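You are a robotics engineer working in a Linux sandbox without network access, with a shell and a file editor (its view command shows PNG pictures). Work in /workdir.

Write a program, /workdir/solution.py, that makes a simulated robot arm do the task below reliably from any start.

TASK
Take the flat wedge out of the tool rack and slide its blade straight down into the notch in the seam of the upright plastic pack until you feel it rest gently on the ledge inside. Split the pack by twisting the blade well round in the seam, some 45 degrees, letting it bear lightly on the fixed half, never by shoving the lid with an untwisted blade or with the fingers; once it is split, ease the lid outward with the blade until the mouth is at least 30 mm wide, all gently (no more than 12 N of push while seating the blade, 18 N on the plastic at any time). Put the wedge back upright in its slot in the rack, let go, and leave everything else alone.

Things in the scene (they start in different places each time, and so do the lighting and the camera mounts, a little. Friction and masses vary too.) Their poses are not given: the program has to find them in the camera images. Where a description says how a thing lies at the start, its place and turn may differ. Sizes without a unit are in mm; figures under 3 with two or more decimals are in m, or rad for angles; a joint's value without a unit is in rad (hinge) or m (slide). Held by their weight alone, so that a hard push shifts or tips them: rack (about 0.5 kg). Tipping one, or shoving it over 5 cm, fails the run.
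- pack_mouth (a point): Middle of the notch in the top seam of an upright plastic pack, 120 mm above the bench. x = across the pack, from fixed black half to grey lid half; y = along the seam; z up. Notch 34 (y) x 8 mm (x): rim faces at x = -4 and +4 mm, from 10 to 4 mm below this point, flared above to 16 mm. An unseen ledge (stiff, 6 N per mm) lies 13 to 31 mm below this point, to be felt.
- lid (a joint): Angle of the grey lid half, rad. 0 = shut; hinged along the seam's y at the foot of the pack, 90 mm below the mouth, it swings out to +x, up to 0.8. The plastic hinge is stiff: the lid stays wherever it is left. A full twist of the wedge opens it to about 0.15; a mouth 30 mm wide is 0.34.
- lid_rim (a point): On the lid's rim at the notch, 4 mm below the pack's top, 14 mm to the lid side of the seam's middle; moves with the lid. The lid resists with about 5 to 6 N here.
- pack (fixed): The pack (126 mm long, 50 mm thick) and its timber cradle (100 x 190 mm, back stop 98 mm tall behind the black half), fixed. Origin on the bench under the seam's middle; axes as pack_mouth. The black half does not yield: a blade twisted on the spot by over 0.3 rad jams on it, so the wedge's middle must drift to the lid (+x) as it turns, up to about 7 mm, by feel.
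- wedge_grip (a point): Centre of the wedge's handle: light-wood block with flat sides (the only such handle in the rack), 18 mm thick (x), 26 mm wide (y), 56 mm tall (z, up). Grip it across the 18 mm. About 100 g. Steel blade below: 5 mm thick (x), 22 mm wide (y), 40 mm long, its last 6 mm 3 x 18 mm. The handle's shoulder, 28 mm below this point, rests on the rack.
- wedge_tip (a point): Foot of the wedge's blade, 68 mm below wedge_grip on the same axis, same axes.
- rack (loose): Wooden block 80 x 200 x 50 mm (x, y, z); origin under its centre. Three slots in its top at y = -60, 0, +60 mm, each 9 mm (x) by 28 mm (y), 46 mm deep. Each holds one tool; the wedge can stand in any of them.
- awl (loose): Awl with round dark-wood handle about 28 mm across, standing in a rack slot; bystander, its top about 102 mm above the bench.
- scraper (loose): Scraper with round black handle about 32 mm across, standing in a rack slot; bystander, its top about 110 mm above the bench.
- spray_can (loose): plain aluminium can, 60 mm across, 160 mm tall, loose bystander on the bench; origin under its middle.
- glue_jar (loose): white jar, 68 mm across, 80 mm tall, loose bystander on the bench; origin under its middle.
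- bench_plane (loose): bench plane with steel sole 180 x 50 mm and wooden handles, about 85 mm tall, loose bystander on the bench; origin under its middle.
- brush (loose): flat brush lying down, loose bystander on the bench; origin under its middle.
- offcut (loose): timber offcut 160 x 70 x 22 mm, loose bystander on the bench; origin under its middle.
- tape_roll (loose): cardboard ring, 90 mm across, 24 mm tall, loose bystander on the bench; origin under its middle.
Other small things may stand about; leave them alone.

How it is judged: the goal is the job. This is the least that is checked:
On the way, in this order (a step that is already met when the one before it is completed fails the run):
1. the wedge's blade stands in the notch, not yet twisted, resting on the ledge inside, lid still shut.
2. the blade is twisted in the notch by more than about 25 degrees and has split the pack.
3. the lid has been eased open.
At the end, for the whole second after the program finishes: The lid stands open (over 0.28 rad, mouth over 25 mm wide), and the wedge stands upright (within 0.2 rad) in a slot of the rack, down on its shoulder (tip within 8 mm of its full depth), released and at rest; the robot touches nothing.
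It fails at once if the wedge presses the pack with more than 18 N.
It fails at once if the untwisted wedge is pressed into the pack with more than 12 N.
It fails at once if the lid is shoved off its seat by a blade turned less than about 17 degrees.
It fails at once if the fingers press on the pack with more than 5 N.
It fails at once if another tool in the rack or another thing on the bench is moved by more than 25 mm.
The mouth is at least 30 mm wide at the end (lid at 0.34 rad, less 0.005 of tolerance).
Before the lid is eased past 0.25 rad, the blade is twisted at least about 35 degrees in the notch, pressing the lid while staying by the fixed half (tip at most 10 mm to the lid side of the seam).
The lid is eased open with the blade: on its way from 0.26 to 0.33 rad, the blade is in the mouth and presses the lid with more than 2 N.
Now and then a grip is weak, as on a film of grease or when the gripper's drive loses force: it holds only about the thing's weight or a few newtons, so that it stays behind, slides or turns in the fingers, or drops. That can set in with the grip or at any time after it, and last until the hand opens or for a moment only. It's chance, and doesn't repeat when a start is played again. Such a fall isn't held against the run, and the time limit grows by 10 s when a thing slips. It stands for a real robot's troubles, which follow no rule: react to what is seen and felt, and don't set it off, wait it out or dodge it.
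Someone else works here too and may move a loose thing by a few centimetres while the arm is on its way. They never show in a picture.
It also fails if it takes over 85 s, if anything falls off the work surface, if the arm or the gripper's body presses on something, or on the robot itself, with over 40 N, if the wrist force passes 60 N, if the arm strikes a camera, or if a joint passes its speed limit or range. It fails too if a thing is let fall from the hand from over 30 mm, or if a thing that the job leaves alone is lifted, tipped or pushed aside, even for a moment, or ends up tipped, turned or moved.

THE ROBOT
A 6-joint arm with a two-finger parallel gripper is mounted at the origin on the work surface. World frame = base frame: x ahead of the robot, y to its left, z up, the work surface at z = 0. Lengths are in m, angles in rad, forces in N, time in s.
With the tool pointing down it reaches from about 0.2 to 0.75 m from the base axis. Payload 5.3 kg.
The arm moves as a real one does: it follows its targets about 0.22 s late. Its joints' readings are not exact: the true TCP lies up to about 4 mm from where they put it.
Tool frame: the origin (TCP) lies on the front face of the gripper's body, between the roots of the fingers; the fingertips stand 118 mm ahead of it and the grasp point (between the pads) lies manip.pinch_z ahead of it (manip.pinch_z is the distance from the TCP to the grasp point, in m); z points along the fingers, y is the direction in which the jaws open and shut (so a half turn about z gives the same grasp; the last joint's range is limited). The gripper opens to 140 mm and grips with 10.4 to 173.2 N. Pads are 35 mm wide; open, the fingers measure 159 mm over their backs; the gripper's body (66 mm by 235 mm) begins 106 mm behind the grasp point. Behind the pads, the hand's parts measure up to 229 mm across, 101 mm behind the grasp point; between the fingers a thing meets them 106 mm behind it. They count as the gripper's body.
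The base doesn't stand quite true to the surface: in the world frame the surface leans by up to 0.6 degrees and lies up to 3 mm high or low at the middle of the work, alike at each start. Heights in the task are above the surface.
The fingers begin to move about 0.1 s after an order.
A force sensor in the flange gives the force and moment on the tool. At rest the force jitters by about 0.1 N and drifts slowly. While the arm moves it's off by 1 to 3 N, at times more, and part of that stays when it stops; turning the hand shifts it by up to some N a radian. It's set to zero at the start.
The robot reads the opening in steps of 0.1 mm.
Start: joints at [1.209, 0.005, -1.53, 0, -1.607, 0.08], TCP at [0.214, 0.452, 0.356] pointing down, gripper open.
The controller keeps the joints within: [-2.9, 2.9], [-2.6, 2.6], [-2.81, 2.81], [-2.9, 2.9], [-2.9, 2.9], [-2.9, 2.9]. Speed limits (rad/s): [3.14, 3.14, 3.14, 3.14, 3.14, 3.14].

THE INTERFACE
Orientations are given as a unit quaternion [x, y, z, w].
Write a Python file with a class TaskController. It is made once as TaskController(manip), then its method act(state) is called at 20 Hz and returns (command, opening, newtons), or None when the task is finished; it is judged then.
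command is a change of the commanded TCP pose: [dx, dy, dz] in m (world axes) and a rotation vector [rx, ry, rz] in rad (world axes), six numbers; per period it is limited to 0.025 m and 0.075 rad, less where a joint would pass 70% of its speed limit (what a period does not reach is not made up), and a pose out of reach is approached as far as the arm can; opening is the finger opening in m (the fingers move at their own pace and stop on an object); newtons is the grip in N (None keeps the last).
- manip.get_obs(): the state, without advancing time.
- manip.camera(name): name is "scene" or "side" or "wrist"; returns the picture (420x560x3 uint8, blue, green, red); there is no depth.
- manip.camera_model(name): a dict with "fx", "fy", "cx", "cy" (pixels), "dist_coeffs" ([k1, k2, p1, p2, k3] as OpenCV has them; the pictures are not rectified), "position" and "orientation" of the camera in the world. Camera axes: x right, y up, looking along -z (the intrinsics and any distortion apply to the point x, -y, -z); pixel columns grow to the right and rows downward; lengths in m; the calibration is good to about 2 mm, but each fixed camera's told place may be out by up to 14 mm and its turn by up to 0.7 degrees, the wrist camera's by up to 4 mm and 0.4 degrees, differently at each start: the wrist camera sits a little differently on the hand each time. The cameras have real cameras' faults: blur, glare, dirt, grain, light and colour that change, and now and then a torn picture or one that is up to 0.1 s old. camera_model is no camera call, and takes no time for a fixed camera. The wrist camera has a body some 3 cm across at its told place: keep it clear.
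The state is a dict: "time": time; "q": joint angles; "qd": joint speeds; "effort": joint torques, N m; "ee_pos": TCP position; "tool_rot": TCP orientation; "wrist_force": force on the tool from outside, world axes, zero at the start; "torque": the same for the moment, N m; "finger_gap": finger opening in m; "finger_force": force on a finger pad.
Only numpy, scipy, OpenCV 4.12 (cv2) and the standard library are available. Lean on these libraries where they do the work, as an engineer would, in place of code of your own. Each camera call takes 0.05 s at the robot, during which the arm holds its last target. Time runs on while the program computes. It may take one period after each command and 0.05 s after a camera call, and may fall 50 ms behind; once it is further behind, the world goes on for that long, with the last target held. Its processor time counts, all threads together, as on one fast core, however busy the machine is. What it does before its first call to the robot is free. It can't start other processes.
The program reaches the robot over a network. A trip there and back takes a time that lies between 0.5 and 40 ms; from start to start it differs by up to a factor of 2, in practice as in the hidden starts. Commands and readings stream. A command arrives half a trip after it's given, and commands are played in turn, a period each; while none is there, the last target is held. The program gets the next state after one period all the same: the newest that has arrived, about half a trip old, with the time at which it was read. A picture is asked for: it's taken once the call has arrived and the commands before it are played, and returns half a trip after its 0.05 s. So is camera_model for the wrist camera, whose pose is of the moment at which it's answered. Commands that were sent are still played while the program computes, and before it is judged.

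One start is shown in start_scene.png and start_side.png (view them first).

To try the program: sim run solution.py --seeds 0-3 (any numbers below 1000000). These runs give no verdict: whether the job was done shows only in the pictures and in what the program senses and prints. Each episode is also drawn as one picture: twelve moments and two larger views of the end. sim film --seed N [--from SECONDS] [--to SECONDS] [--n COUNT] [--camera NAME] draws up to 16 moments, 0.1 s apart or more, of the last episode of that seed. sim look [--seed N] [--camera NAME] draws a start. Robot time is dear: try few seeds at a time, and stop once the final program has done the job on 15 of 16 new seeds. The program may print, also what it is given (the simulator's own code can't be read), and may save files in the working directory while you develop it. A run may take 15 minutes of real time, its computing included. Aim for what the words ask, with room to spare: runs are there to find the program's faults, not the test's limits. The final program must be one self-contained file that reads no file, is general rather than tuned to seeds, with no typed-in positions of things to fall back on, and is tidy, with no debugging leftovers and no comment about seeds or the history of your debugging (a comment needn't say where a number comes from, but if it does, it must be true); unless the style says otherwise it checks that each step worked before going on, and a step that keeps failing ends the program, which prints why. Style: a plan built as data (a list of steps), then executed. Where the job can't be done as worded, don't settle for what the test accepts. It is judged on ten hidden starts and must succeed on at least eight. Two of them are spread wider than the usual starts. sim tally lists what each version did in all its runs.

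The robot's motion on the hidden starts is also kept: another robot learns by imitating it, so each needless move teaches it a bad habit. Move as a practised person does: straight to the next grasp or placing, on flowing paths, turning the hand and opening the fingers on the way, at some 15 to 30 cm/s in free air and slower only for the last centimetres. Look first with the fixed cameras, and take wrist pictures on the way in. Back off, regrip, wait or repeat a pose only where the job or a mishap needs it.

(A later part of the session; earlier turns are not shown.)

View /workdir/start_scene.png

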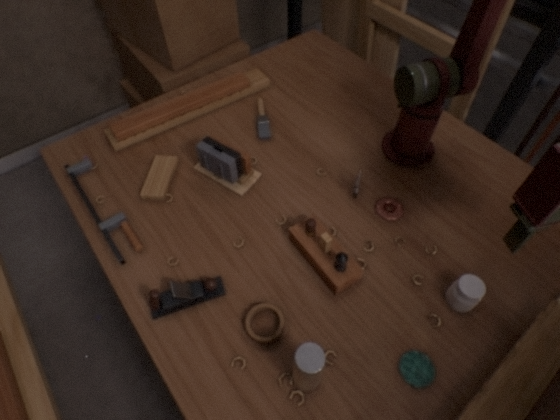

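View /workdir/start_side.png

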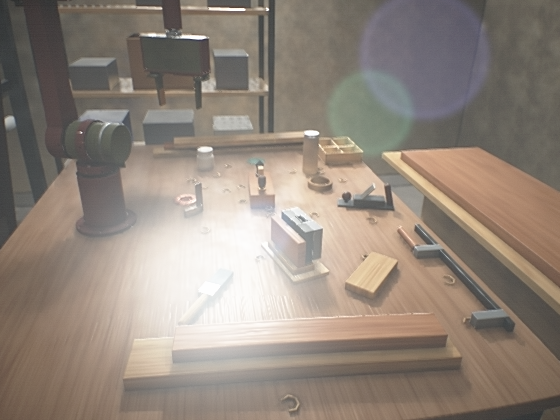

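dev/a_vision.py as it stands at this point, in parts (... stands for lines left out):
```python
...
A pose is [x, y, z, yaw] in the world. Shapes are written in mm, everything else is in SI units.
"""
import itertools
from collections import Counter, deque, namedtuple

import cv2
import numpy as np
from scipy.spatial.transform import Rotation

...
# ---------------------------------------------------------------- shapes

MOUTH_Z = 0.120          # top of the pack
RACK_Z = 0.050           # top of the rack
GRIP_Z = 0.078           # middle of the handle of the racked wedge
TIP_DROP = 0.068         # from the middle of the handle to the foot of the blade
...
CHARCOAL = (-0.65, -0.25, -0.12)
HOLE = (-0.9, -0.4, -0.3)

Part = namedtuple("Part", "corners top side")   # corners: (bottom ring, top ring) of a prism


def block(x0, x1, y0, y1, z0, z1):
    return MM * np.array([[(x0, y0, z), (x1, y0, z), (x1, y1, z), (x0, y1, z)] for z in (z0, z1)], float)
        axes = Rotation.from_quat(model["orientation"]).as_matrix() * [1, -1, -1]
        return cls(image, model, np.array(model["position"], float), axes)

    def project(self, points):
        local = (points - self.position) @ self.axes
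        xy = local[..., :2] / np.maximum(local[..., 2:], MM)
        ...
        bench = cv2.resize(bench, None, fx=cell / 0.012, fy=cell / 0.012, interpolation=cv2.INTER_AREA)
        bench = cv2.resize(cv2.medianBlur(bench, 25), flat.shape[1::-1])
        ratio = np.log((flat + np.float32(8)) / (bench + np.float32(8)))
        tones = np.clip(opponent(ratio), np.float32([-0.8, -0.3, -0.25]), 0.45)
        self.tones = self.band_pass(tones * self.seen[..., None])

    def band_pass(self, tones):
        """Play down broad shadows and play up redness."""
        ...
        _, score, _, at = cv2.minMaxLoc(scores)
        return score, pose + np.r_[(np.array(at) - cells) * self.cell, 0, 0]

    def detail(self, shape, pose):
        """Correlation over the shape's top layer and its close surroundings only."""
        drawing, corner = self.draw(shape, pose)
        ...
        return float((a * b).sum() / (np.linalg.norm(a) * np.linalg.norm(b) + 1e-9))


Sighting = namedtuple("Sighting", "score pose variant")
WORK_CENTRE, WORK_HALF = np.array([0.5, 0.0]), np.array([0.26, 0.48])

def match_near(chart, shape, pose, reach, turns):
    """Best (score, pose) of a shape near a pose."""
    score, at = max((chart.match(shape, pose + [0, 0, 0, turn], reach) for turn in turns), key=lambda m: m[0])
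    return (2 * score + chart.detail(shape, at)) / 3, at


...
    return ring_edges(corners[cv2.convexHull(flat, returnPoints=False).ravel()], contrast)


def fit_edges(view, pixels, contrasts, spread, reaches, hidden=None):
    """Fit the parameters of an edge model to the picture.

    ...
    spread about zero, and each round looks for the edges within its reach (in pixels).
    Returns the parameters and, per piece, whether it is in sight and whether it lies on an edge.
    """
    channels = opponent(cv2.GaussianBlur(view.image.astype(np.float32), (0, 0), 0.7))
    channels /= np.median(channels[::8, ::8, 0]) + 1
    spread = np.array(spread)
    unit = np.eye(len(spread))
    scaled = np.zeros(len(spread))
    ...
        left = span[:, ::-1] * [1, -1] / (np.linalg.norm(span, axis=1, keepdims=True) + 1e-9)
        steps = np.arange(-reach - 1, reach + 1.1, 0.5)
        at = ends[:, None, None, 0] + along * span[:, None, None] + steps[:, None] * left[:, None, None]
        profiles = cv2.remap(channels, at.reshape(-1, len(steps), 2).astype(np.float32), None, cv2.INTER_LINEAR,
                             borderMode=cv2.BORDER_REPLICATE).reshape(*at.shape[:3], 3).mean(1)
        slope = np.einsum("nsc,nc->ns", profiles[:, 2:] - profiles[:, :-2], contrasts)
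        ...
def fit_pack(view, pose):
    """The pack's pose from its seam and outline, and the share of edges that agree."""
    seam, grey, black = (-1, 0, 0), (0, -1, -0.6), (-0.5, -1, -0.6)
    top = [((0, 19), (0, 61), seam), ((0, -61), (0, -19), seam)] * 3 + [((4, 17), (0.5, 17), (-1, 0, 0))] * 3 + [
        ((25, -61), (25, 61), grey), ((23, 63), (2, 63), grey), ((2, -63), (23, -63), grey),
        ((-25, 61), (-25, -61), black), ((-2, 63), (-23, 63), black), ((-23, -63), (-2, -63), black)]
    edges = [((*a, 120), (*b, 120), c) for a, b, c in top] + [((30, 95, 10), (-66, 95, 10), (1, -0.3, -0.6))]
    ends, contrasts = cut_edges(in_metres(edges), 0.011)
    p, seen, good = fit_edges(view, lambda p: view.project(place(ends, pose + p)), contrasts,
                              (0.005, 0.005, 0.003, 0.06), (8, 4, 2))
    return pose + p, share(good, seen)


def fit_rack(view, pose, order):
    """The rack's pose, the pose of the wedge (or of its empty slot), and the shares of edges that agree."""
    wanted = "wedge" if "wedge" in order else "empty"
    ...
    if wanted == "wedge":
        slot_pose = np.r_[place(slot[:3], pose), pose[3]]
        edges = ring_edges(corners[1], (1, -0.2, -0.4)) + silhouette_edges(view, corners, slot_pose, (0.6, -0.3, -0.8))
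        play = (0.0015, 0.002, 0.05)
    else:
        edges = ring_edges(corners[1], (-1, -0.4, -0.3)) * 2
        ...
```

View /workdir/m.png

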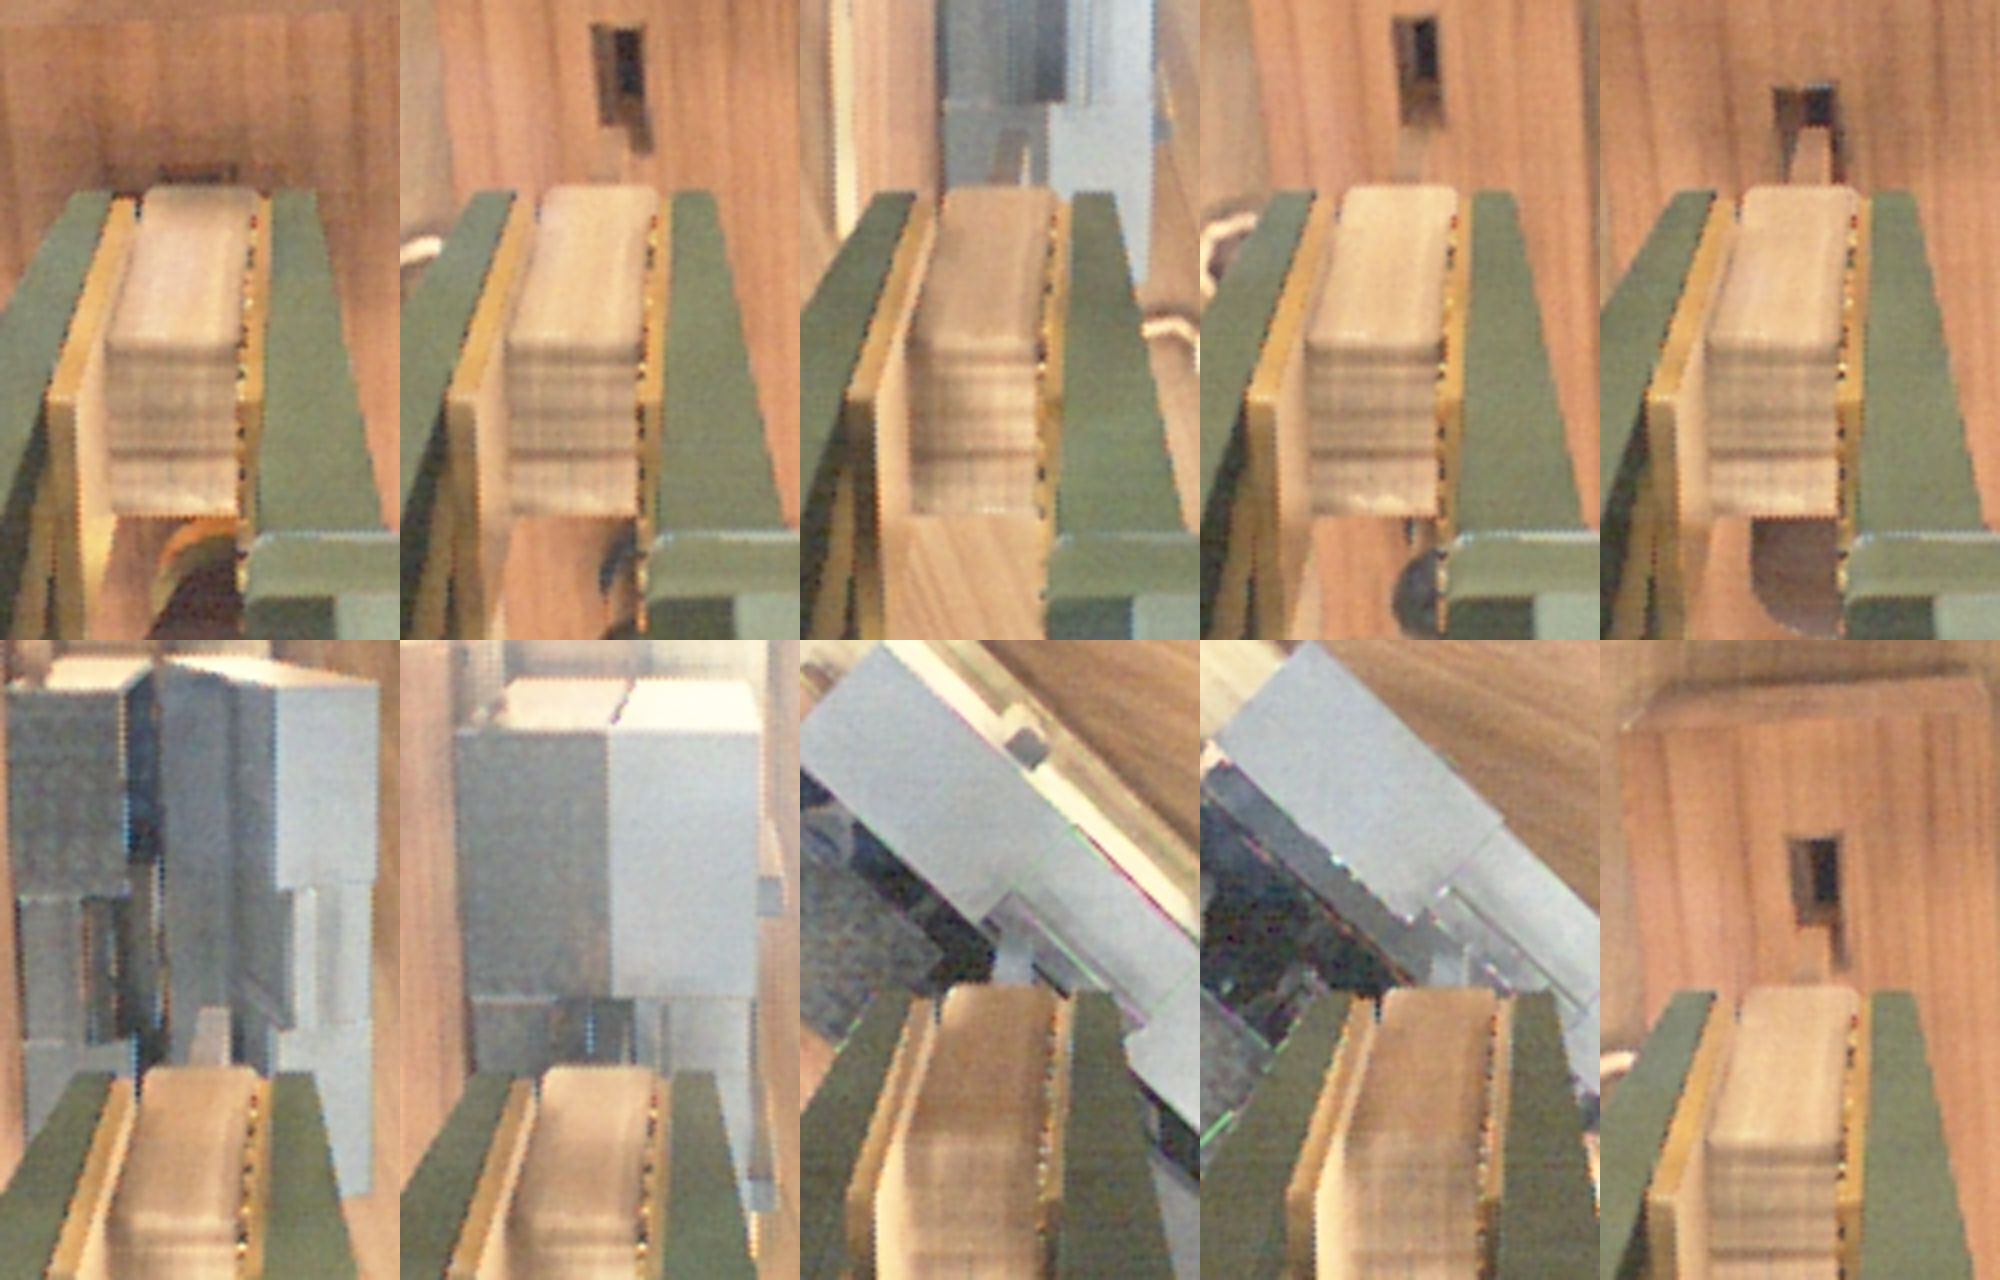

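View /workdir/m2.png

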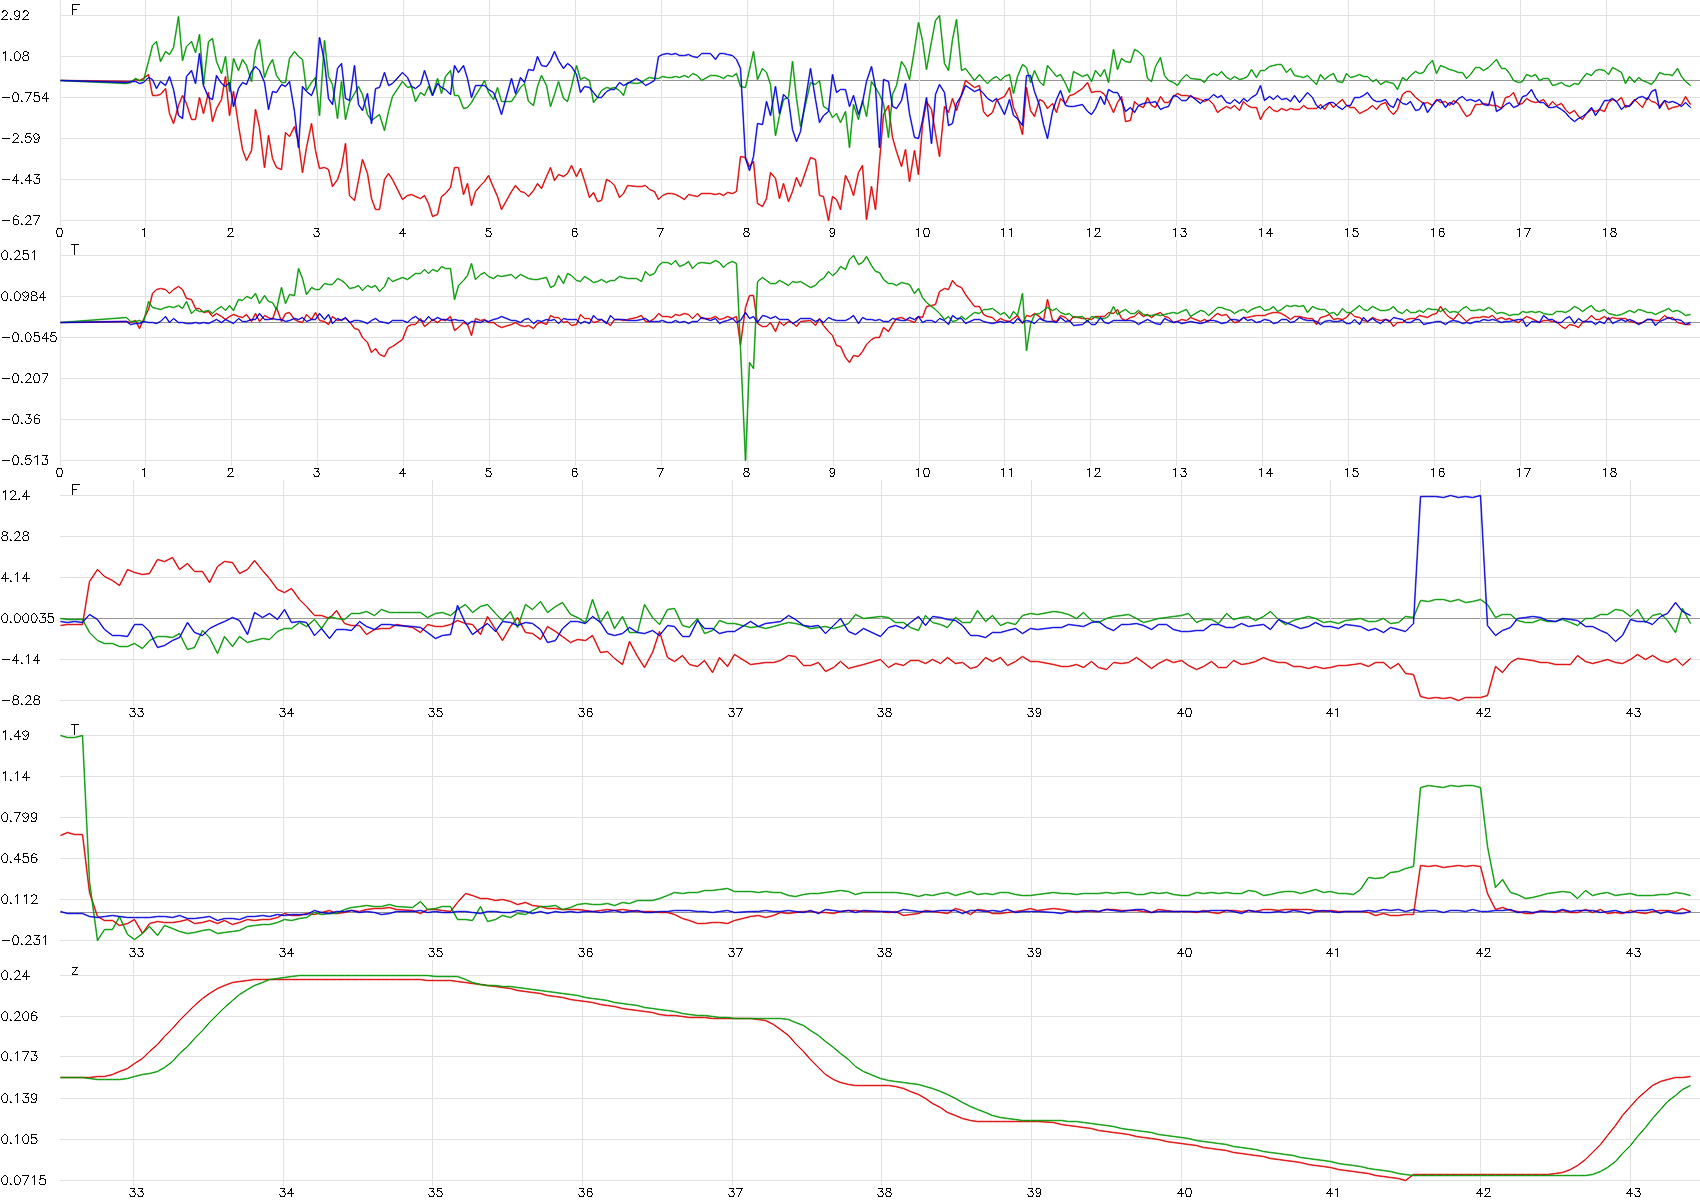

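```bash
cd /workdir; python3 - <<'E'
s=open('dev/a_vision.py').read()
a=s.index("    def detail(self");b=s.index("Sighting =")
s=s[:a]+'''    def misfit(self, shape, pose):
        """How far the tones of the shape's top parts, against the part below, are from the drawing's."""
        drawing, corner = self.draw(shape, pose)
        size = drawing.shape[1::-1]
        error = self.window(self.plain, corner, size) - drawing
        seen = self.window(self.seen, corner, size)
        means = []
        for marked in (shape[-2][0], *shape[-1]):
            mask = [[part._replace(top=float(part is marked), side=0) for part in layer] for layer in shape]
            weights = self.draw(mask, pose)[0][..., 0] ** 2 * seen
            if weights.sum() > 2:
                means.append(np.tensordot(weights, error, 2) / weights.sum())
        return float(np.minimum(np.abs(np.subtract(means[1:], means[0])), 0.4).mean()) if len(means) > 1 else 0.2


'''+s[b:]
s=s.replace("""        tones = np.clip(opponent(ratio), np.float32([-0.8, -0.3, -0.25]), 0.45)
        self.tones = self.band_pass(tones * self.seen[..., None])
""","""        self.plain = opponent(ratio) * self.seen[..., None]
        self.tones = self.band_pass(np.clip(self.plain, np.float32([-0.8, -0.3, -0.25]), 0.45))
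""")
s=s.replace("return (2 * score + chart.detail(shape, at)) / 3, at","return score - chart.misfit(shape, at), at")
s=s.replace("play = (0.0015, 0.002, 0.05)","play = (0.0015, 0.002, 0.01)")
s=s.replace('''[((4, 17), (0.5, 17), (-1, 0, 0))] * 3 + [
''','''[
''').replace('''    edges = [((*a, 120), (*b, 120), c) for a, b, c in top] + [((30, 95, 10), (-66, 95, 10), (1, -0.3, -0.6))]
''','''    if unplace(view.position, pose)[1] > 0:
        notch_end, cradle_end = ((4, 17), (0.5, 17)), ((30, 95, 10), (-66, 95, 10))
    else:
        notch_end, cradle_end = ((0.5, -17), (4, -17)), ((-66, -95, 10), (30, -95, 10))
    top += [(*notch_end, seam)] * 3
    edges = [((*a, 120), (*b, 120), c) for a, b, c in top] + [(*cradle_end, (1, -0.3, -0.6))]
''')
s=s.replace('''def fit_rack(''','''def fit_lid(view, pose):
    """The lid's angle from the outline of its top, and the share of edges that agree."""
    inner, outer = (1, 0, 0), (0, -1, -0.6)
    top = [((0, 61), (0, 19), inner), ((0, -19), (0, -61), inner), ((25, -61), (25, 61), outer),
           ((23, 63), (2, 63), outer), ((2, -63), (23, -63), outer)]
    ends, contrasts = cut_edges(in_metres([((*a, 90), (*b, 90), c) for a, b, c in top]), 0.011)

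    def pixels(angle, p):
        swung = ends @ Rotation.from_euler("y", angle + p[0]).as_matrix().T
        return view.project(place(swung + [0, p[1], MOUTH_Z - HINGE_DROP + p[2]], pose))

    fits = []
    for angle in np.arange(0, 0.65, 0.1):
        p, seen, good = fit_edges(view, lambda p: pixels(angle, p), contrasts, (0.05, 0.001, 0.001), (7, 2))
        fits.append((angle + p[0], share(good, seen)))
    return max(fits, key=lambda fit: fit[1])


def fit_rack(''')
s=s.replace("RACK_Z = 0.050 ","HINGE_DROP = 0.090       # from there down to the lid's hinge\nRACK_Z = 0.050 ")
s=s.replace('''    channels = opponent(cv2.GaussianBlur(view.image.astype(np.float32), (0, 0), 0.7))
    channels /= np.median(channels[::8, ::8, 0]) + 1
''','').replace("cv2.remap(channels,","cv2.remap(view.channels,").replace(", reaches, hidden=None)",", reaches)")
s=s.replace('''    def project(self''','''    @cached_property
    def channels(self):
        """Lightness, warmth and redness as shares of the picture's usual lightness."""
        channels = opponent(cv2.GaussianBlur(self.image.astype(np.float32), (0, 0), 0.7))
        return channels / (np.median(channels[::8, ::8, 0]) + 1)

    def project(self''').replace("namedtuple\n\n","namedtuple\nfrom functools import cached_property\n\n",1)
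open('dev/a_vision.py','w').write(s)
E
OPENBLAS_NUM_THREADS=1 python3 dev/t5.py
cat > dev/b_ctl.py <<'E'

# ---------------------------------------------------------------- the arm

LEVEL, HEIGHT = np.array([1, 1, 0, 1]), np.array([0, 0, 1, 0])   # the axes that a stroke may move
CRUISE, TURN_RATE, RAMP = 0.28, 1.1, 0.7
SENSOR_BEHIND = 0.15     # from the TCP back to the force sensor
GRIP_FORCE = 70.0
OPENING = 0.05


def tool_rotation(yaw):
    """Fingers down, jaws along the x axis of a thing at this yaw."""
    return Rotation.from_euler("xz", [np.pi, yaw + np.pi / 2])


def hand_bodies(gap):
    """Convex pieces of the hand, in the tool frame, that the wrist camera sees."""
    g = gap / 2 / MM
    bodies = [block(-40, 18, -70, 70, 0, 29), block(-40, 33, -70, 70, -20, 0)]
    for side in (-1, 1):
        bodies += [block(-18, 18, side * g, side * (g + 10), 20, 118), block(-18, 18, side * g, side * (g + 15), 20, 70)]
    if gap < 1.4 * HANDLE_THICKNESS:
        bodies += [block(-13, 13, -9, 9, 78, 135), block(-11, 11, -2.5, 2.5, 135, 175)]
    return bodies


class Arm:
    """Moves the grasp point by overlapping smooth strokes, and reads the hand's sensors."""

    def __init__(self, manip, state):
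        self.manip = manip
        self.states = deque([state], maxlen=8)
        self.sent = np.array(state["ee_pos"]), Rotation.from_quat(state["tool_rot"])
        self.target = self.pose
        self.strokes = []
        self.opening = state["finger_gap"]
        self.zero = np.zeros(6)
        self.lens = self.mount = None

    # -- motion

    @property
    def state(self):
        return self.states[-1]

    @property
    def axes(self):
        return Rotation.from_quat(self.state["tool_rot"]).as_matrix()

    @property
    def pose(self):
        axes = self.axes
        return np.r_[self.state["ee_pos"] + self.manip.pinch_z * axes[:, 2], np.arctan2(axes[1, 1], axes[0, 1])]

    @property
    def tip(self):
        """The foot of the blade, when the wedge is held."""
        return self.pose[:3] + TIP_DROP * self.axes[:, 2]

    @property
    def goal(self):
        """Where the target will be once the strokes have run out."""
        return self.target + sum(stroke.sum(0) for stroke in self.strokes)

    def stroke(self, change, seconds):
        count = max(1, round(seconds / PERIOD))
        phase = (np.arange(count) + 0.5) / count
        ramp = np.clip(np.minimum(phase, 1 - phase) * max(2, seconds / RAMP), 0, 1)
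        speed = np.sin(np.pi / 2 * ramp) ** 2
        self.strokes.append(np.outer(speed / speed.sum(), change))

    def head_for(self, pose, seconds=0.0):
        """Add a level stroke to the pose; returns how long it takes."""
        change = (pose - self.goal) * LEVEL
        change[3] = self.turn_to(pose)
        cruise = max(np.linalg.norm(change[:2]) / CRUISE, abs(change[3]) / TURN_RATE)
        seconds = max(seconds, cruise + min(RAMP, 0.3 + cruise))
        self.stroke(change, seconds)
        return seconds

    def turn_to(self, pose):
        """The least turn that lines the jaws up with the pose and keeps the last joint in range."""
        goal, now = self.goal, self.pose
        swing = np.arctan2(pose[1], pose[0]) - np.arctan2(now[1], now[0])
        last_joint = self.state["q"][5] + swing - wrap(goal[3] - now[3])
        turns = wrap(pose[3] - goal[3]) + np.pi * np.arange(-2, 3)
        return min(turns[np.abs(last_joint - turns) < 2.8], key=abs)

    def rise_to(self, height, seconds):
        self.stroke((height - self.goal[2]) * HEIGHT, seconds)

    def halt(self):
        """Drop the strokes and stop where the hand is now."""
        self.strokes = []
        self.target[2] = self.pose[2]

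    def command(self):
        self.target = self.target + sum(stroke[0] for stroke in self.strokes)
        self.strokes = [stroke[1:] for stroke in self.strokes if len(stroke) > 1]
        rotation = tool_rotation(self.target[3])
        position = self.target[:3] - rotation.apply([0, 0, self.manip.pinch_z])
        change = np.r_[position - self.sent[0], (rotation * self.sent[1].inv()).as_rotvec()]
        self.sent = position, rotation
        return change, self.opening, GRIP_FORCE

    # -- feel

    def wrench(self, count):
        recent = list(self.states)[-count:]
        return np.mean([np.r_[s["wrist_force"], s["torque"]] for s in recent], axis=0) - self.zero

    def tare(self):
        self.zero = self.zero + self.wrench(6)

    def push_up(self, count=2):
        return self.wrench(count)[2]

    def push_aside(self, count=1):
        """The level force on the blade, from the moment, which drifts far less than the force."""
        moment = self.wrench(count)[3:]
        return np.array([-moment[1], moment[0], 0]) / (SENSOR_BEHIND + self.manip.pinch_z + TIP_DROP - 0.015)

    # -- sight

    def still_view(self, name, count):
        """The mean of a few pictures, for less grain."""
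        image = np.mean([self.manip.camera(name) for _ in range(count)], axis=0).astype(np.uint8)
        return View.as_told(image, self.manip.camera_model(name))

    def wrist_view(self):
        before = self.state
        image = self.manip.camera("wrist")
        after = self.manip.get_obs()
        self.states.append(after)
        late = np.clip(1 - PERIOD / max(after["time"] - before["time"], PERIOD), 0, 1)
        position = (1 - late) * np.array(before["ee_pos"]) + late * np.array(after["ee_pos"])
        axes = Rotation.from_quat([before["tool_rot"], after["tool_rot"]]).mean([1 - late, late]).as_matrix()
        view = View(image, self.lens, position + axes @ self.mount[0], axes @ self.mount[1])
        for body in hand_bodies(after["finger_gap"]):
            view.hide(body @ axes.T + position)
        return view


def wrap(angle):
    return (angle + np.pi) % (2 * np.pi) - np.pi


def wait(seconds):
    for _ in range(round(seconds / PERIOD)):
        yield


# ---------------------------------------------------------------- the job

TWIST, TWIST_RATE = 0.80, 0.2
NET_PUSH = -3.0          # lid (about -5.5 N) and fixed half (about +2.5 N) together, while twisting
LID_GOAL, LID_LEAST = 0.43, 0.37
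CARRY_Z = 0.175 + TIP_DROP


def half_width(twist):
    """Half of the width that the twisted blade takes up across the seam."""
    return 0.011 * np.sin(twist) + 0.0025 * np.cos(twist)


class StepFailed(Exception):
    pass


def require(condition, reason):
    if not condition:
        raise StepFailed(reason)


class Job:
    """What is known of the scene, and the steps that the plan is made of."""

    def __init__(self, arm):
        self.arm = arm
        self.pack = self.rack = self.order = self.wedge = None

    def note(self, *a):
        pass

    # -- looking

    def survey(self):
        arm = self.arm
        wrist = arm.still_view("wrist", 2)
        scene = arm.still_view("scene", 3)
        in_tool = View(wrist.image, wrist.lens, arm.axes.T @ (wrist.position - arm.state["ee_pos"]), arm.axes.T @ wrist.axes)
        *arm.mount, agreement = calibrate_mount(in_tool, arm.state["finger_gap"])
        arm.lens = wrist.lens
        require(agreement > 0.5, "the fingers are not seen clearly")
        pack = search_bench(scene, [PACK_SHAPE], 2 * np.pi)
        rack = search_bench(scene, [rack_shape(order) for order in TOOL_ORDERS], np.pi)
        self.note('survey', agreement, pack, rack)
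        self.pack, self.rack, self.order = pack.pose, rack.pose, TOOL_ORDERS[rack.variant]
        self.slot = np.r_[place([0, SLOT_Y[self.order.index("wedge")] * MM, 0], self.rack), self.rack[3]]
        yield

    def sight_rack(self, content):
        view = self.arm.wrist_view()
        order = tuple(content if name == "wedge" else name for name in self.order)
        chart = Chart(view, self.rack[:2], (0.2, 0.2), 0.004)
        score, rack = match_near(chart, rack_shape(order), self.rack, 0.06, np.linspace(-0.24, 0.24, 7))
        rack, slot, outline, own = fit_rack(view, rack, order)
        self.note('rack', score, rack, slot, outline, own)
        self.rack, self.slot = rack, slot

    def sight_pack(self):
        view = self.arm.wrist_view()
        chart = Chart(view, self.pack[:2], (0.2, 0.2), 0.004)
        score, pack = match_near(chart, PACK_SHAPE, self.pack, 0.04, (-0.1, 0, 0.1))
        self.pack, agreement = fit_pack(view, pack)
        self.note('pack', score, self.pack, agreement)

    def fly_in(self, where, sight, heights):
        arm = self.arm
        seconds = arm.head_for(where())
        yield from wait(seconds - 1.4)
        arm.rise_to(heights[0], min(seconds, 1.4) + 0.3)
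        yield from wait(min(seconds, 1.4) - 0.1)
        sight()
        seconds = arm.head_for(where())
        arm.rise_to(heights[1], seconds + 0.7)
        yield from wait(seconds + 0.3)
        sight()
        arm.head_for(where())

    # -- steps

    def reach_wedge(self):
        arm = self.arm
        arm.opening = OPENING
        yield from self.fly_in(lambda: self.slot, lambda: self.sight_rack("wedge"), (0.18, 0.14))
        arm.tare()
        arm.rise_to(self.slot[2] + GRIP_Z, 1.0)
        while arm.strokes:
            yield
        yield from wait(0.15)

    def grip_wedge(self):
        arm = self.arm
        arm.opening = 0.0
        yield from wait(0.45)
        arm.wrist_view()
        self.note('gap', arm.state["finger_gap"], arm.state["finger_force"])

    def draw_wedge(self):
        arm = self.arm
        arm.rise_to(CARRY_Z, 1.4)
        yield from wait(0.7)
        arm.wrist_view()
        yield from wait(0.2)

    def carry_to_notch(self):
        arm = self.arm
        top = MOUTH_Z + TIP_DROP
        yield from self.fly_in(lambda: self.pack, self.sight_pack, (top + 0.04, top + 0.012))

    def in_pack(self):
        """The blade's foot in the pack's axes, from the mouth."""
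        return unplace(self.arm.tip, self.pack) - [0, 0, MOUTH_Z]

    def seat_blade(self):
        arm = self.arm
        across = rot_z(self.pack[3])[:, 0]
        arm.rise_to(self.pack[2] + MOUTH_Z + TIP_DROP - 0.004, 0.9)
        yield from wait(0.5)
        while True:
            if self.in_pack()[2] > 0.002:
                arm.tare()
            elif arm.push_up() > 2.5:
                break
            require(self.in_pack()[2] > -0.036, "no ledge felt")
            arm.target[2] -= 0.006 * PERIOD
            yield
        arm.halt()
        self.note('ledge', self.in_pack(), arm.push_aside())
        yield from wait(0.25)
        arm.wrist_view()
        self.note('rest', arm.push_up(4), arm.push_aside())
        self.ledge = arm.tip[2]
        arm.target[2] += 0.0015
        for _ in wait(1.5):
            if arm.tip[2] > self.ledge + 0.0005:
                break
            yield

    def twist_blade(self):
        arm = self.arm
        across = rot_z(self.pack[3])[:, 0]
        sense = np.sign(arm.state["q"][5])
        straight = arm.target[3]
        twist = 0.0
        height = self.ledge + 0.0012
        for _ in wait(12):
            push = arm.push_aside() @ across
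            excess = push - NET_PUSH * np.clip((twist - 0.14) / 0.12, 0, 1)
            rate = TWIST_RATE * np.clip(1 - excess / 5, 0, 1)
            drift = (half_width(twist + 1e-3) - half_width(twist)) / 1e-3 * TWIST_RATE * (twist > 0.13)
            arm.target[:3] += across * max(0, drift + 0.0003 * excess) * PERIOD
            twist += rate * PERIOD
            arm.target[3] = straight + sense * (twist - 0.005 * max(excess, 0))
            arm.target[2] -= 2.0 * (arm.tip[2] - height) * PERIOD
            if twist >= TWIST:
                break
            yield
        yield from wait(0.2)
        self.note('twisted', self.in_pack(), twist, fit_lid(arm.wrist_view(), self.pack))

    def ease_lid(self):
        arm = self.arm
        across = rot_z(self.pack[3])[:, 0]
        reach = 0.004 * np.cos(LID_GOAL) + 0.080 * np.sin(LID_GOAL) - half_width(TWIST)
        arm.stroke(np.r_[across * (reach - self.in_pack()[0] + 0.001), 0], 2.4)
        while self.in_pack()[0] < 0.012 and arm.strokes:
            yield
        arm.stroke(min(0, -0.026 - self.in_pack()[2]) * HEIGHT, 1.2)
        while arm.strokes:
            yield
        yield from wait(0.15)
        self.note('eased', self.in_pack(), fit_lid(arm.wrist_view(), self.pack))

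    def withdraw(self):
        arm = self.arm
        across = rot_z(self.pack[3])[:, 0]
        arm.stroke(np.r_[-0.009 * across, 0], 0.5)
        yield from wait(0.2)
        arm.rise_to(CARRY_Z - 0.015, 1.0)
        while self.in_pack()[2] < 0.002:
            yield

    def carry_to_slot(self):
        yield from self.fly_in(lambda: self.slot, lambda: self.sight_rack("empty"), (0.135 + TIP_DROP, 0.075 + TIP_DROP))

    def insert_wedge(self):
        arm = self.arm
        arm.rise_to(self.slot[2] + RACK_Z + TIP_DROP + 0.008, 0.6)
        yield from wait(0.35)
        while True:
            depth = self.slot[2] + RACK_Z - arm.tip[2]
            if depth < -0.006:
                arm.tare()
            elif arm.push_up() > 3.5 or depth > 0.046:
                break
            arm.target[2] -= np.interp(depth, (0.004, 0.010, 0.022, 0.032), (0.02, 0.05, 0.05, 0.01)) * PERIOD
            yield
        arm.halt()
        self.note('inserted', depth, arm.push_aside())

    def let_go(self):
        arm = self.arm
        arm.opening = OPENING
        yield from wait(0.25)
        arm.rise_to(0.16, 0.9)
        while arm.strokes:
            yield
        self.sight_rack("wedge")


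PLAN = [Job.survey, Job.reach_wedge, Job.grip_wedge, Job.draw_wedge, Job.carry_to_notch, Job.seat_blade, Job.twist_blade,
        Job.ease_lid, Job.withdraw, Job.carry_to_slot, Job.insert_wedge, Job.let_go]


class TaskController:
    def __init__(self, manip):
        cv2.setNumThreads(1)
        self.manip = manip
        self.arm = self.running = None

    def execute(self):
        self.job = Job(self.arm)
        for step in PLAN:
            self.step = step.__name__
            yield from step(self.job)

    def act(self, state):
        if self.arm is None:
            self.arm = Arm(self.manip, state)
            self.running = self.execute()
        self.arm.states.append(state)
        try:
            next(self.running)
        except StopIteration:
            return None
        return self.arm.command()
E
cat > dev/hook.py <<'E'

# ======== dev hook
import pickle as _pk, time as _tm, traceback as _tb
np.set_printoptions(suppress=True, precision=4, linewidth=200)
_Base=TaskController; _PICS=[]; _CUR=[None]
def _note(self,*a): print('%.1f'%self.arm.state['time'],*[round(float(x),3) if isinstance(x,(float,np.floating)) else x for x in a])
Job.note=_note
_wv=Arm.wrist_view; _sv=Arm.still_view
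def _keep(name,v,arm): _PICS.append((getattr(_CUR[0],'step',''),name,v.image,v.lens,v.position,v.axes,v.hidden,arm.state)); return v
Arm.wrist_view=lambda s:_keep('wrist',_wv(s),s)
Arm.still_view=lambda s,n,c:_keep('still_'+n,_sv(s,n,c),s)
class TaskController(_Base):
    def __init__(s,m):
        _Base.__init__(s,m);s.log=[];_CUR[0]=s;s.name='/workdir/data/r_%d.pkl'%(_tm.time()*1000)
    def dump(s):
        j=s.job;_pk.dump((s.log,_PICS,s.arm.mount,dict(pack=j.pack,rack=j.rack,order=j.order,slot=j.slot)),open(s.name,'wb'))
    def act(s,st):
        try: r=_Base.act(s,st)
        except Exception: _tb.print_exc();r=None
        a=s.arm;s.log.append((st,a.target.copy(),getattr(s,'step',''),a.pose,a.tip,np.r_[a.push_aside()[:2],a.push_up(1)]))
        if r is None: s.dump();print(s.name)
        return r
E
cat > dev/pl.py <<'E'
from dbg import *
from plot import plot
from a_vision import *
def load(a):
    fs=sorted(glob.glob('data/r_*'));f=fs[int(a)] if a.startswith('-') else [f for f in fs if a in f][0]
    return pickle.load(open(f,'rb'))
if __name__=='__main__':
  Pn=[]
  for a in sys.argv[2:]:
    L,pics,mount,info=load(a)
    if sys.argv[1]!='all': L=[l for l in L if any(k in l[2] for k in sys.argv[1].split(','))]
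    g=lambda k:np.array([l[0][k] for l in L]);t=g('time');Rz=rot_z(info['pack'][3])
    c=np.array([l[1] for l in L]);p=np.array([l[3] for l in L]);tip=np.array([l[4] for l in L]);F=np.array([l[5] for l in L])@Rz;u=lambda x:unplace(x[:,:3],info['pack'])*1e3
    Pn+=[(a+' F pack axes, Tz*100',t,np.c_[F,100*(g('torque')[:,2]-g('torque')[0,2])]),('x cmd,tip; y tip; z cmd, tip; twist/2 deg',t,np.c_[u(c)[:,0],u(tip)[:,:2],u(c)[:,2]-188,u(tip)[:,2]-120,np.abs(p[:,3]-info['pack'][3])*28.6])]
    if len(sys.argv)==3: Pn+=[('gap',t,np.minimum(g('finger_gap')*1e3,22)),('ff',t,g('finger_force')),('speed',t[1:],np.linalg.norm(np.diff(p[:,:3],axis=0),axis=1)/np.diff(t))]
  plot(Pn,H=220)
E
cat > dev/go.sh <<'E'
cd /workdir; cat dev/a_vision.py dev/b_ctl.py > solution.py; cat solution.py dev/hook.py $2 > dev/run.py; sim run dev/run.py --seeds $1
E
bash dev/go.sh 0-2; python3 dev/pl.py seat,twist,ease,withd -3 -2 -1
```

View /workdir/m.png

```text
[ 0.59   -0.244   0.      0.3318] (0.31, 0.1) [ 0.594  0.116  0.    -0.   ] 2 (0.43, 0.31) True 1.65
[ 0.634   0.1     0.     -0.3318] (0.55, 0.11) [ 0.478  -0.248   0.      0.1918] 5 (0.51, 0.31) True 1.82
[ 0.494   0.152   0.     -0.2618] (0.48, 0.12) [ 0.594  -0.152   0.     -0.3318] 0 (0.47, 0.28) True 1.82
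[ 0.486 -0.176  0.     0.07 ] (0.63, 0) [ 0.546   0.156   0.     -0.1918] 3 (0.51, 0.33) True 1.56
[ 0.482  -0.192   0.     -0.1218] (0.46, 0.03) [ 0.558   0.18    0.     -0.3318] 1 (0.35, 0.27) True 1.59
[ 0.586   0.172   0.     -0.2618] (0.42, 0.08) [ 0.554  -0.252   0.     -0.1918] 5 (0.47, 0.17) True 1.49
[ 0.574  0.212  0.    -0.07 ] (0.56, 0.07) [ 0.646 -0.176  0.    -0.14 ] 0 (0.52, 0.25) True 1.7
[ 0.53   -0.16    0.     -0.1918] (0.49, 0) [0.598  0.16   0.     0.2618] 3 (0.39, 0.28) True 1.68
[0.522  0.208  0.     0.1918] (0.5, 0) [ 0.558 -0.24   0.    -0.07 ] 4 (0.41, 0.16) True 1.48
[ 0.57   -0.168   0.      0.1918] (0.63, 0.08) [0.614  0.184  0.     0.2618] 2 (0.39, 0.3) True 1.44
[ 0.638   0.132   0.     -0.2618] (0.51, 0.14) [ 0.538  -0.22    0.      0.2618] 4 (0.53, 0.36) True 1.59
[ 0.482   0.148   0.     -0.3318] (0.4, 0.07) [ 0.486  -0.136   0.     -0.2618] 5 (0.46, 0.34) True 1.56
[ 0.51   -0.192   0.     -0.1918] (0.47, 0) [ 0.554   0.22    0.     -0.2618] 5 (0.41, 0.23) True 1.55
[ 0.47   -0.132   0.     -0.1918] (0.6, 0.18) [ 0.526   0.3     0.     -0.3318] 0 (0.52, 0.3) True 1.53
[ 0.582 -0.224  0.    -0.14 ] (0.5, 0.13) [0.542  0.228  0.     0.2618] 1 (0.4, 0.28) True 1.49
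[ 0.53    0.212   0.     -0.3318] (0.52, 0.03) [ 0.626 -0.168  0.    -0.14 ] 0 (0.49, 0.25) True 1.59
[ 0.606  -0.22    0.      0.2618] (0.48, 0.07) [0.634  0.14   0.     0.1218] 2 (0.46, 0.35) True 1.64
[ 0.562  0.128  0.    -0.07 ] (0.52, 0.04) [ 0.53  -0.164  0.     0.14 ] 5 (0.44, 0.22) True 1.7
[ 0.55  -0.296  0.     0.   ] (0.39, 0.23) [0.554  0.18   0.     0.3318] 0 (0.42, 0.23) True 1.36
[ 0.534  -0.264   0.     -0.2618] (0.44, 0.07) [0.578 0.148 0.    0.07 ] 0 (0.38, 0.2) True 1.47
[ 0.594   0.2     0.     -0.2618] (0.22, 0.04) [ 0.57   -0.244   0.     -0.2618] 5 (0.31, 0.24) True 1.38
[ 0.53   -0.244   0.     -0.2618] (0.51, 0) [0.558 0.188 0.    0.07 ] 5 (0.53, 0.36) True 1.32
[ 0.506 -0.12   0.     0.14 ] (0.53, 0.03) [0.614  0.168  0.     0.2618] 5 (0.41, 0.31) True 1.51
[ 0.65    0.128   0.     -0.2618] (0.36, 0) [ 0.598  -0.16    0.     -0.1918] 4 (0.37, 0.24) True 1.27
[ 0.582 -0.248  0.     0.   ] (0.46, 0.11) [ 0.598   0.192   0.     -0.2618] 3 (0.48, 0.27) True 1.24
[ 0.482  0.112  0.    -0.07 ] (0.45, 0) [ 0.554  -0.296   0.      0.1918] 4 (0.39, 0.24) True 1.3
[0.526  0.144  0.     0.1918] (0.42, 0) [ 0.59   -0.192   0.     -0.1918] 2 (0.47, 0.28) True 1.32
[ 0.618 -0.18   0.    -0.14 ] (0.49, 0.06) [ 0.566   0.272   0.     -0.1918] 2 (0.47, 0.32) True 1.41
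[ 0.526   0.232   0.     -0.3318] (0.48, 0.14) [ 0.498  -0.156   0.      0.2618] 1 (0.5, 0.33) True 1.48
[ 0.49    0.152   0.     -0.1918] (0.54, 0.14) [ 0.506 -0.188  0.    -0.07 ] 5 (0.37, 0.25) True 1.12
seed 0: ran (33.07 s, 0.64 s of it while the program computed)
  peaks (forces smoothed over 0.04 s; joint_speed as a share of its limit): {'wrist_N': 8.76, 'joint_speed': 0.48}
  printed:
    0.0 survey 1.0 Sighting(score=0.5416693538427353, pose=array([ 0.634 ,  0.1   ,  0.    , -0.3318]), variant=0) Sighting(score=0.5029071569442749, pose=array([ 0.478 , -0.244 ,  0.    ,  0.1918]), variant=5)
    4.1 rack 0.315 [ 0.488  -0.2557 -0.0038  0.1684] [ 0.4774 -0.193  -0.0038  0.1694] 0.882 0.967
    4.9 rack 0.399 [ 0.4808 -0.2486 -0.0071  0.1234] [ 0.4738 -0.1876 -0.0071  0.1171] 0.643 0.853
    6.5 gap 0.018 69.962
    9.3 pack 0.473 [ 0.6378  0.1017 -0.0014 -0.3439] 0.68
    10.1 pack 0.235 [ 0.6372  0.1007  0.002  -0.3365] 0.929
    15.7 ledge [ 0.0003 -0.     -0.0324] [-1.0231 -0.1424  0.    ]
    16.0 rest 5.682 [-1.4853 -0.1614  0.    ]
    22.0 twisted [ 0.0057  0.0008 -0.0317] 0.801 (np.float64(0.13653209277228548), np.float64(0.7619047619047619))
    24.6 eased [ 0.0307  0.0018 -0.0308] (np.float64(0.4366845733229693), np.float64(0.9090909090909091))
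    27.4 rack -0.005 [ 0.4824 -0.2479 -0.0072  0.2006] [ 0.4698 -0.1884 -0.0072  0.2006] 0.733 0.714
    28.2 rack 0.034 [ 0.4829 -0.2467 -0.0056  0.1826] [ 0.4722 -0.1874 -0.0056  0.1826] 1.0 0.571
    30.6 inserted 0.041 [-1.9615  1.1614  0.    ]
    31.8 rack 0.339 [ 0.4812 -0.2491 -0.0046  0.1617] [ 0.4721 -0.1883 -0.0046  0.1625] 0.667 0.824
    /workdir/data/r_1799217891196.pkl
seed 1: ran (31.42 s, 0.51 s of it while the program computed)
  peaks (forces smoothed over 0.04 s; joint_speed as a share of its limit): {'wrist_N': 15.29, 'joint_speed': 0.26}
  printed:
    0.0 survey 0.815 Sighting(score=0.28972336649894714, pose=array([ 0.59  , -0.244 ,  0.    ,  0.3318]), variant=0) Sighting(score=0.4345850422978401, pose=array([ 0.594,  0.116,  0.   , -0.   ]), variant=2)
    3.3 rack 0.469 [ 0.5795  0.109  -0.0022 -0.055 ] [ 0.5805  0.1104 -0.0022 -0.0604] 0.885 0.912
    4.1 rack 0.481 [ 0.5786  0.1097 -0.0053 -0.0627] [ 0.5801  0.1091 -0.0053 -0.0738] 0.727 0.824
    5.7 gap 0.018 70.0
    8.6 pack 0.119 [ 0.5713 -0.2569 -0.0042  0.3246] 0.947
    9.4 pack 0.209 [ 0.571  -0.2566 -0.0037  0.3229] 0.977
    14.1 ledge [-0.     -0.0001 -0.027 ] [-1.033   0.5038  0.    ]
    14.4 rest 6.044 [-1.4304  0.6973  0.    ]
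    20.5 twisted [ 0.0056  0.0001 -0.0264] 0.807 (np.float64(0.11870704940344146), np.float64(0.7619047619047619))
    23.1 eased [ 0.0304 -0.0021 -0.0269] (np.float64(0.417749387444495), np.float64(1.0))
    25.9 rack 0.227 [ 0.5789  0.1112 -0.0048 -0.0422] [ 0.58    0.1109 -0.0048 -0.0423] 0.619 0.7
    26.7 rack 0.253 [ 0.5793  0.1099 -0.0055 -0.0397] [ 0.5806  0.1101 -0.0055 -0.0398] 0.6 1.0
    28.9 inserted 0.039 [-2.5997 -0.0901  0.    ]
    30.1 rack 0.436 [ 0.5777  0.1102 -0.0072 -0.0609] [ 0.5807  0.1085 -0.0072 -0.0671] 0.857 0.912
    /workdir/data/r_1799217891650.pkl
seed 2: ran (31.35 s, 0.42 s of it while the program computed)
  peaks (forces smoothed over 0.04 s; joint_speed as a share of its limit): {'wrist_N': 13.81, 'joint_speed': 0.35}
  printed:
    0.0 survey 0.963 Sighting(score=0.48869000375270844, pose=array([ 0.494 ,  0.152 ,  0.    , -0.2618]), variant=0) Sighting(score=0.46615446358919144, pose=array([ 0.594 , -0.152 ,  0.    , -0.3318]), variant=0)
    4.1 rack 0.394 [ 0.5924 -0.178  -0.0016 -0.3165] [ 0.5742 -0.233  -0.0016 -0.3171] 1.0 0.762
    4.9 rack 0.425 [ 0.5916 -0.1777 -0.0025 -0.3156] [ 0.5738 -0.2333 -0.0025 -0.3217] 1.0 0.853
    6.6 gap 0.018 69.963
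    9.6 pack 0.434 [ 0.4942  0.1374 -0.003  -0.2882] 0.952
    10.4 pack 0.404 [ 0.4939  0.1361 -0.0068 -0.2918] 0.93
    14.7 ledge [ 0.0003  0.0001 -0.025 ] [-0.8744 -0.2036  0.    ]
    15.0 rest 4.852 [-1.3042 -0.3134  0.    ]
    20.5 twisted [ 0.007   0.0001 -0.0242] 0.805 (np.float64(0.12019653500327021), np.float64(0.9090909090909091))
    23.1 eased [ 0.0277  0.0001 -0.0262] (np.float64(0.3718178102197484), np.float64(0.9545454545454546))
    26.0 rack 0.455 [ 0.5912 -0.1778 -0.0021 -0.3198] [ 0.572  -0.2342 -0.0021 -0.3198] 0.913 0.6
    26.6 rack 0.44 [ 0.591  -0.1773 -0.0031 -0.3222] [ 0.5721 -0.2335 -0.0031 -0.3222] 0.957 0.75
    28.8 inserted 0.039 [-0.2466  0.4517  0.    ]
    30.1 rack 0.415 [ 0.5914 -0.1765 -0.0018 -0.3216] [ 0.5729 -0.2335 -0.0018 -0.327 ] 1.0 0.676
    /workdir/data/r_1799217891565.pkl
seed 0 drawn, picture: /workdir/pics/film_36_0.png
seed 1 drawn, picture: /workdir/pics/film_36_1.png
seed 2 drawn, picture: /workdir/pics/film_36_2.png
3 run
```

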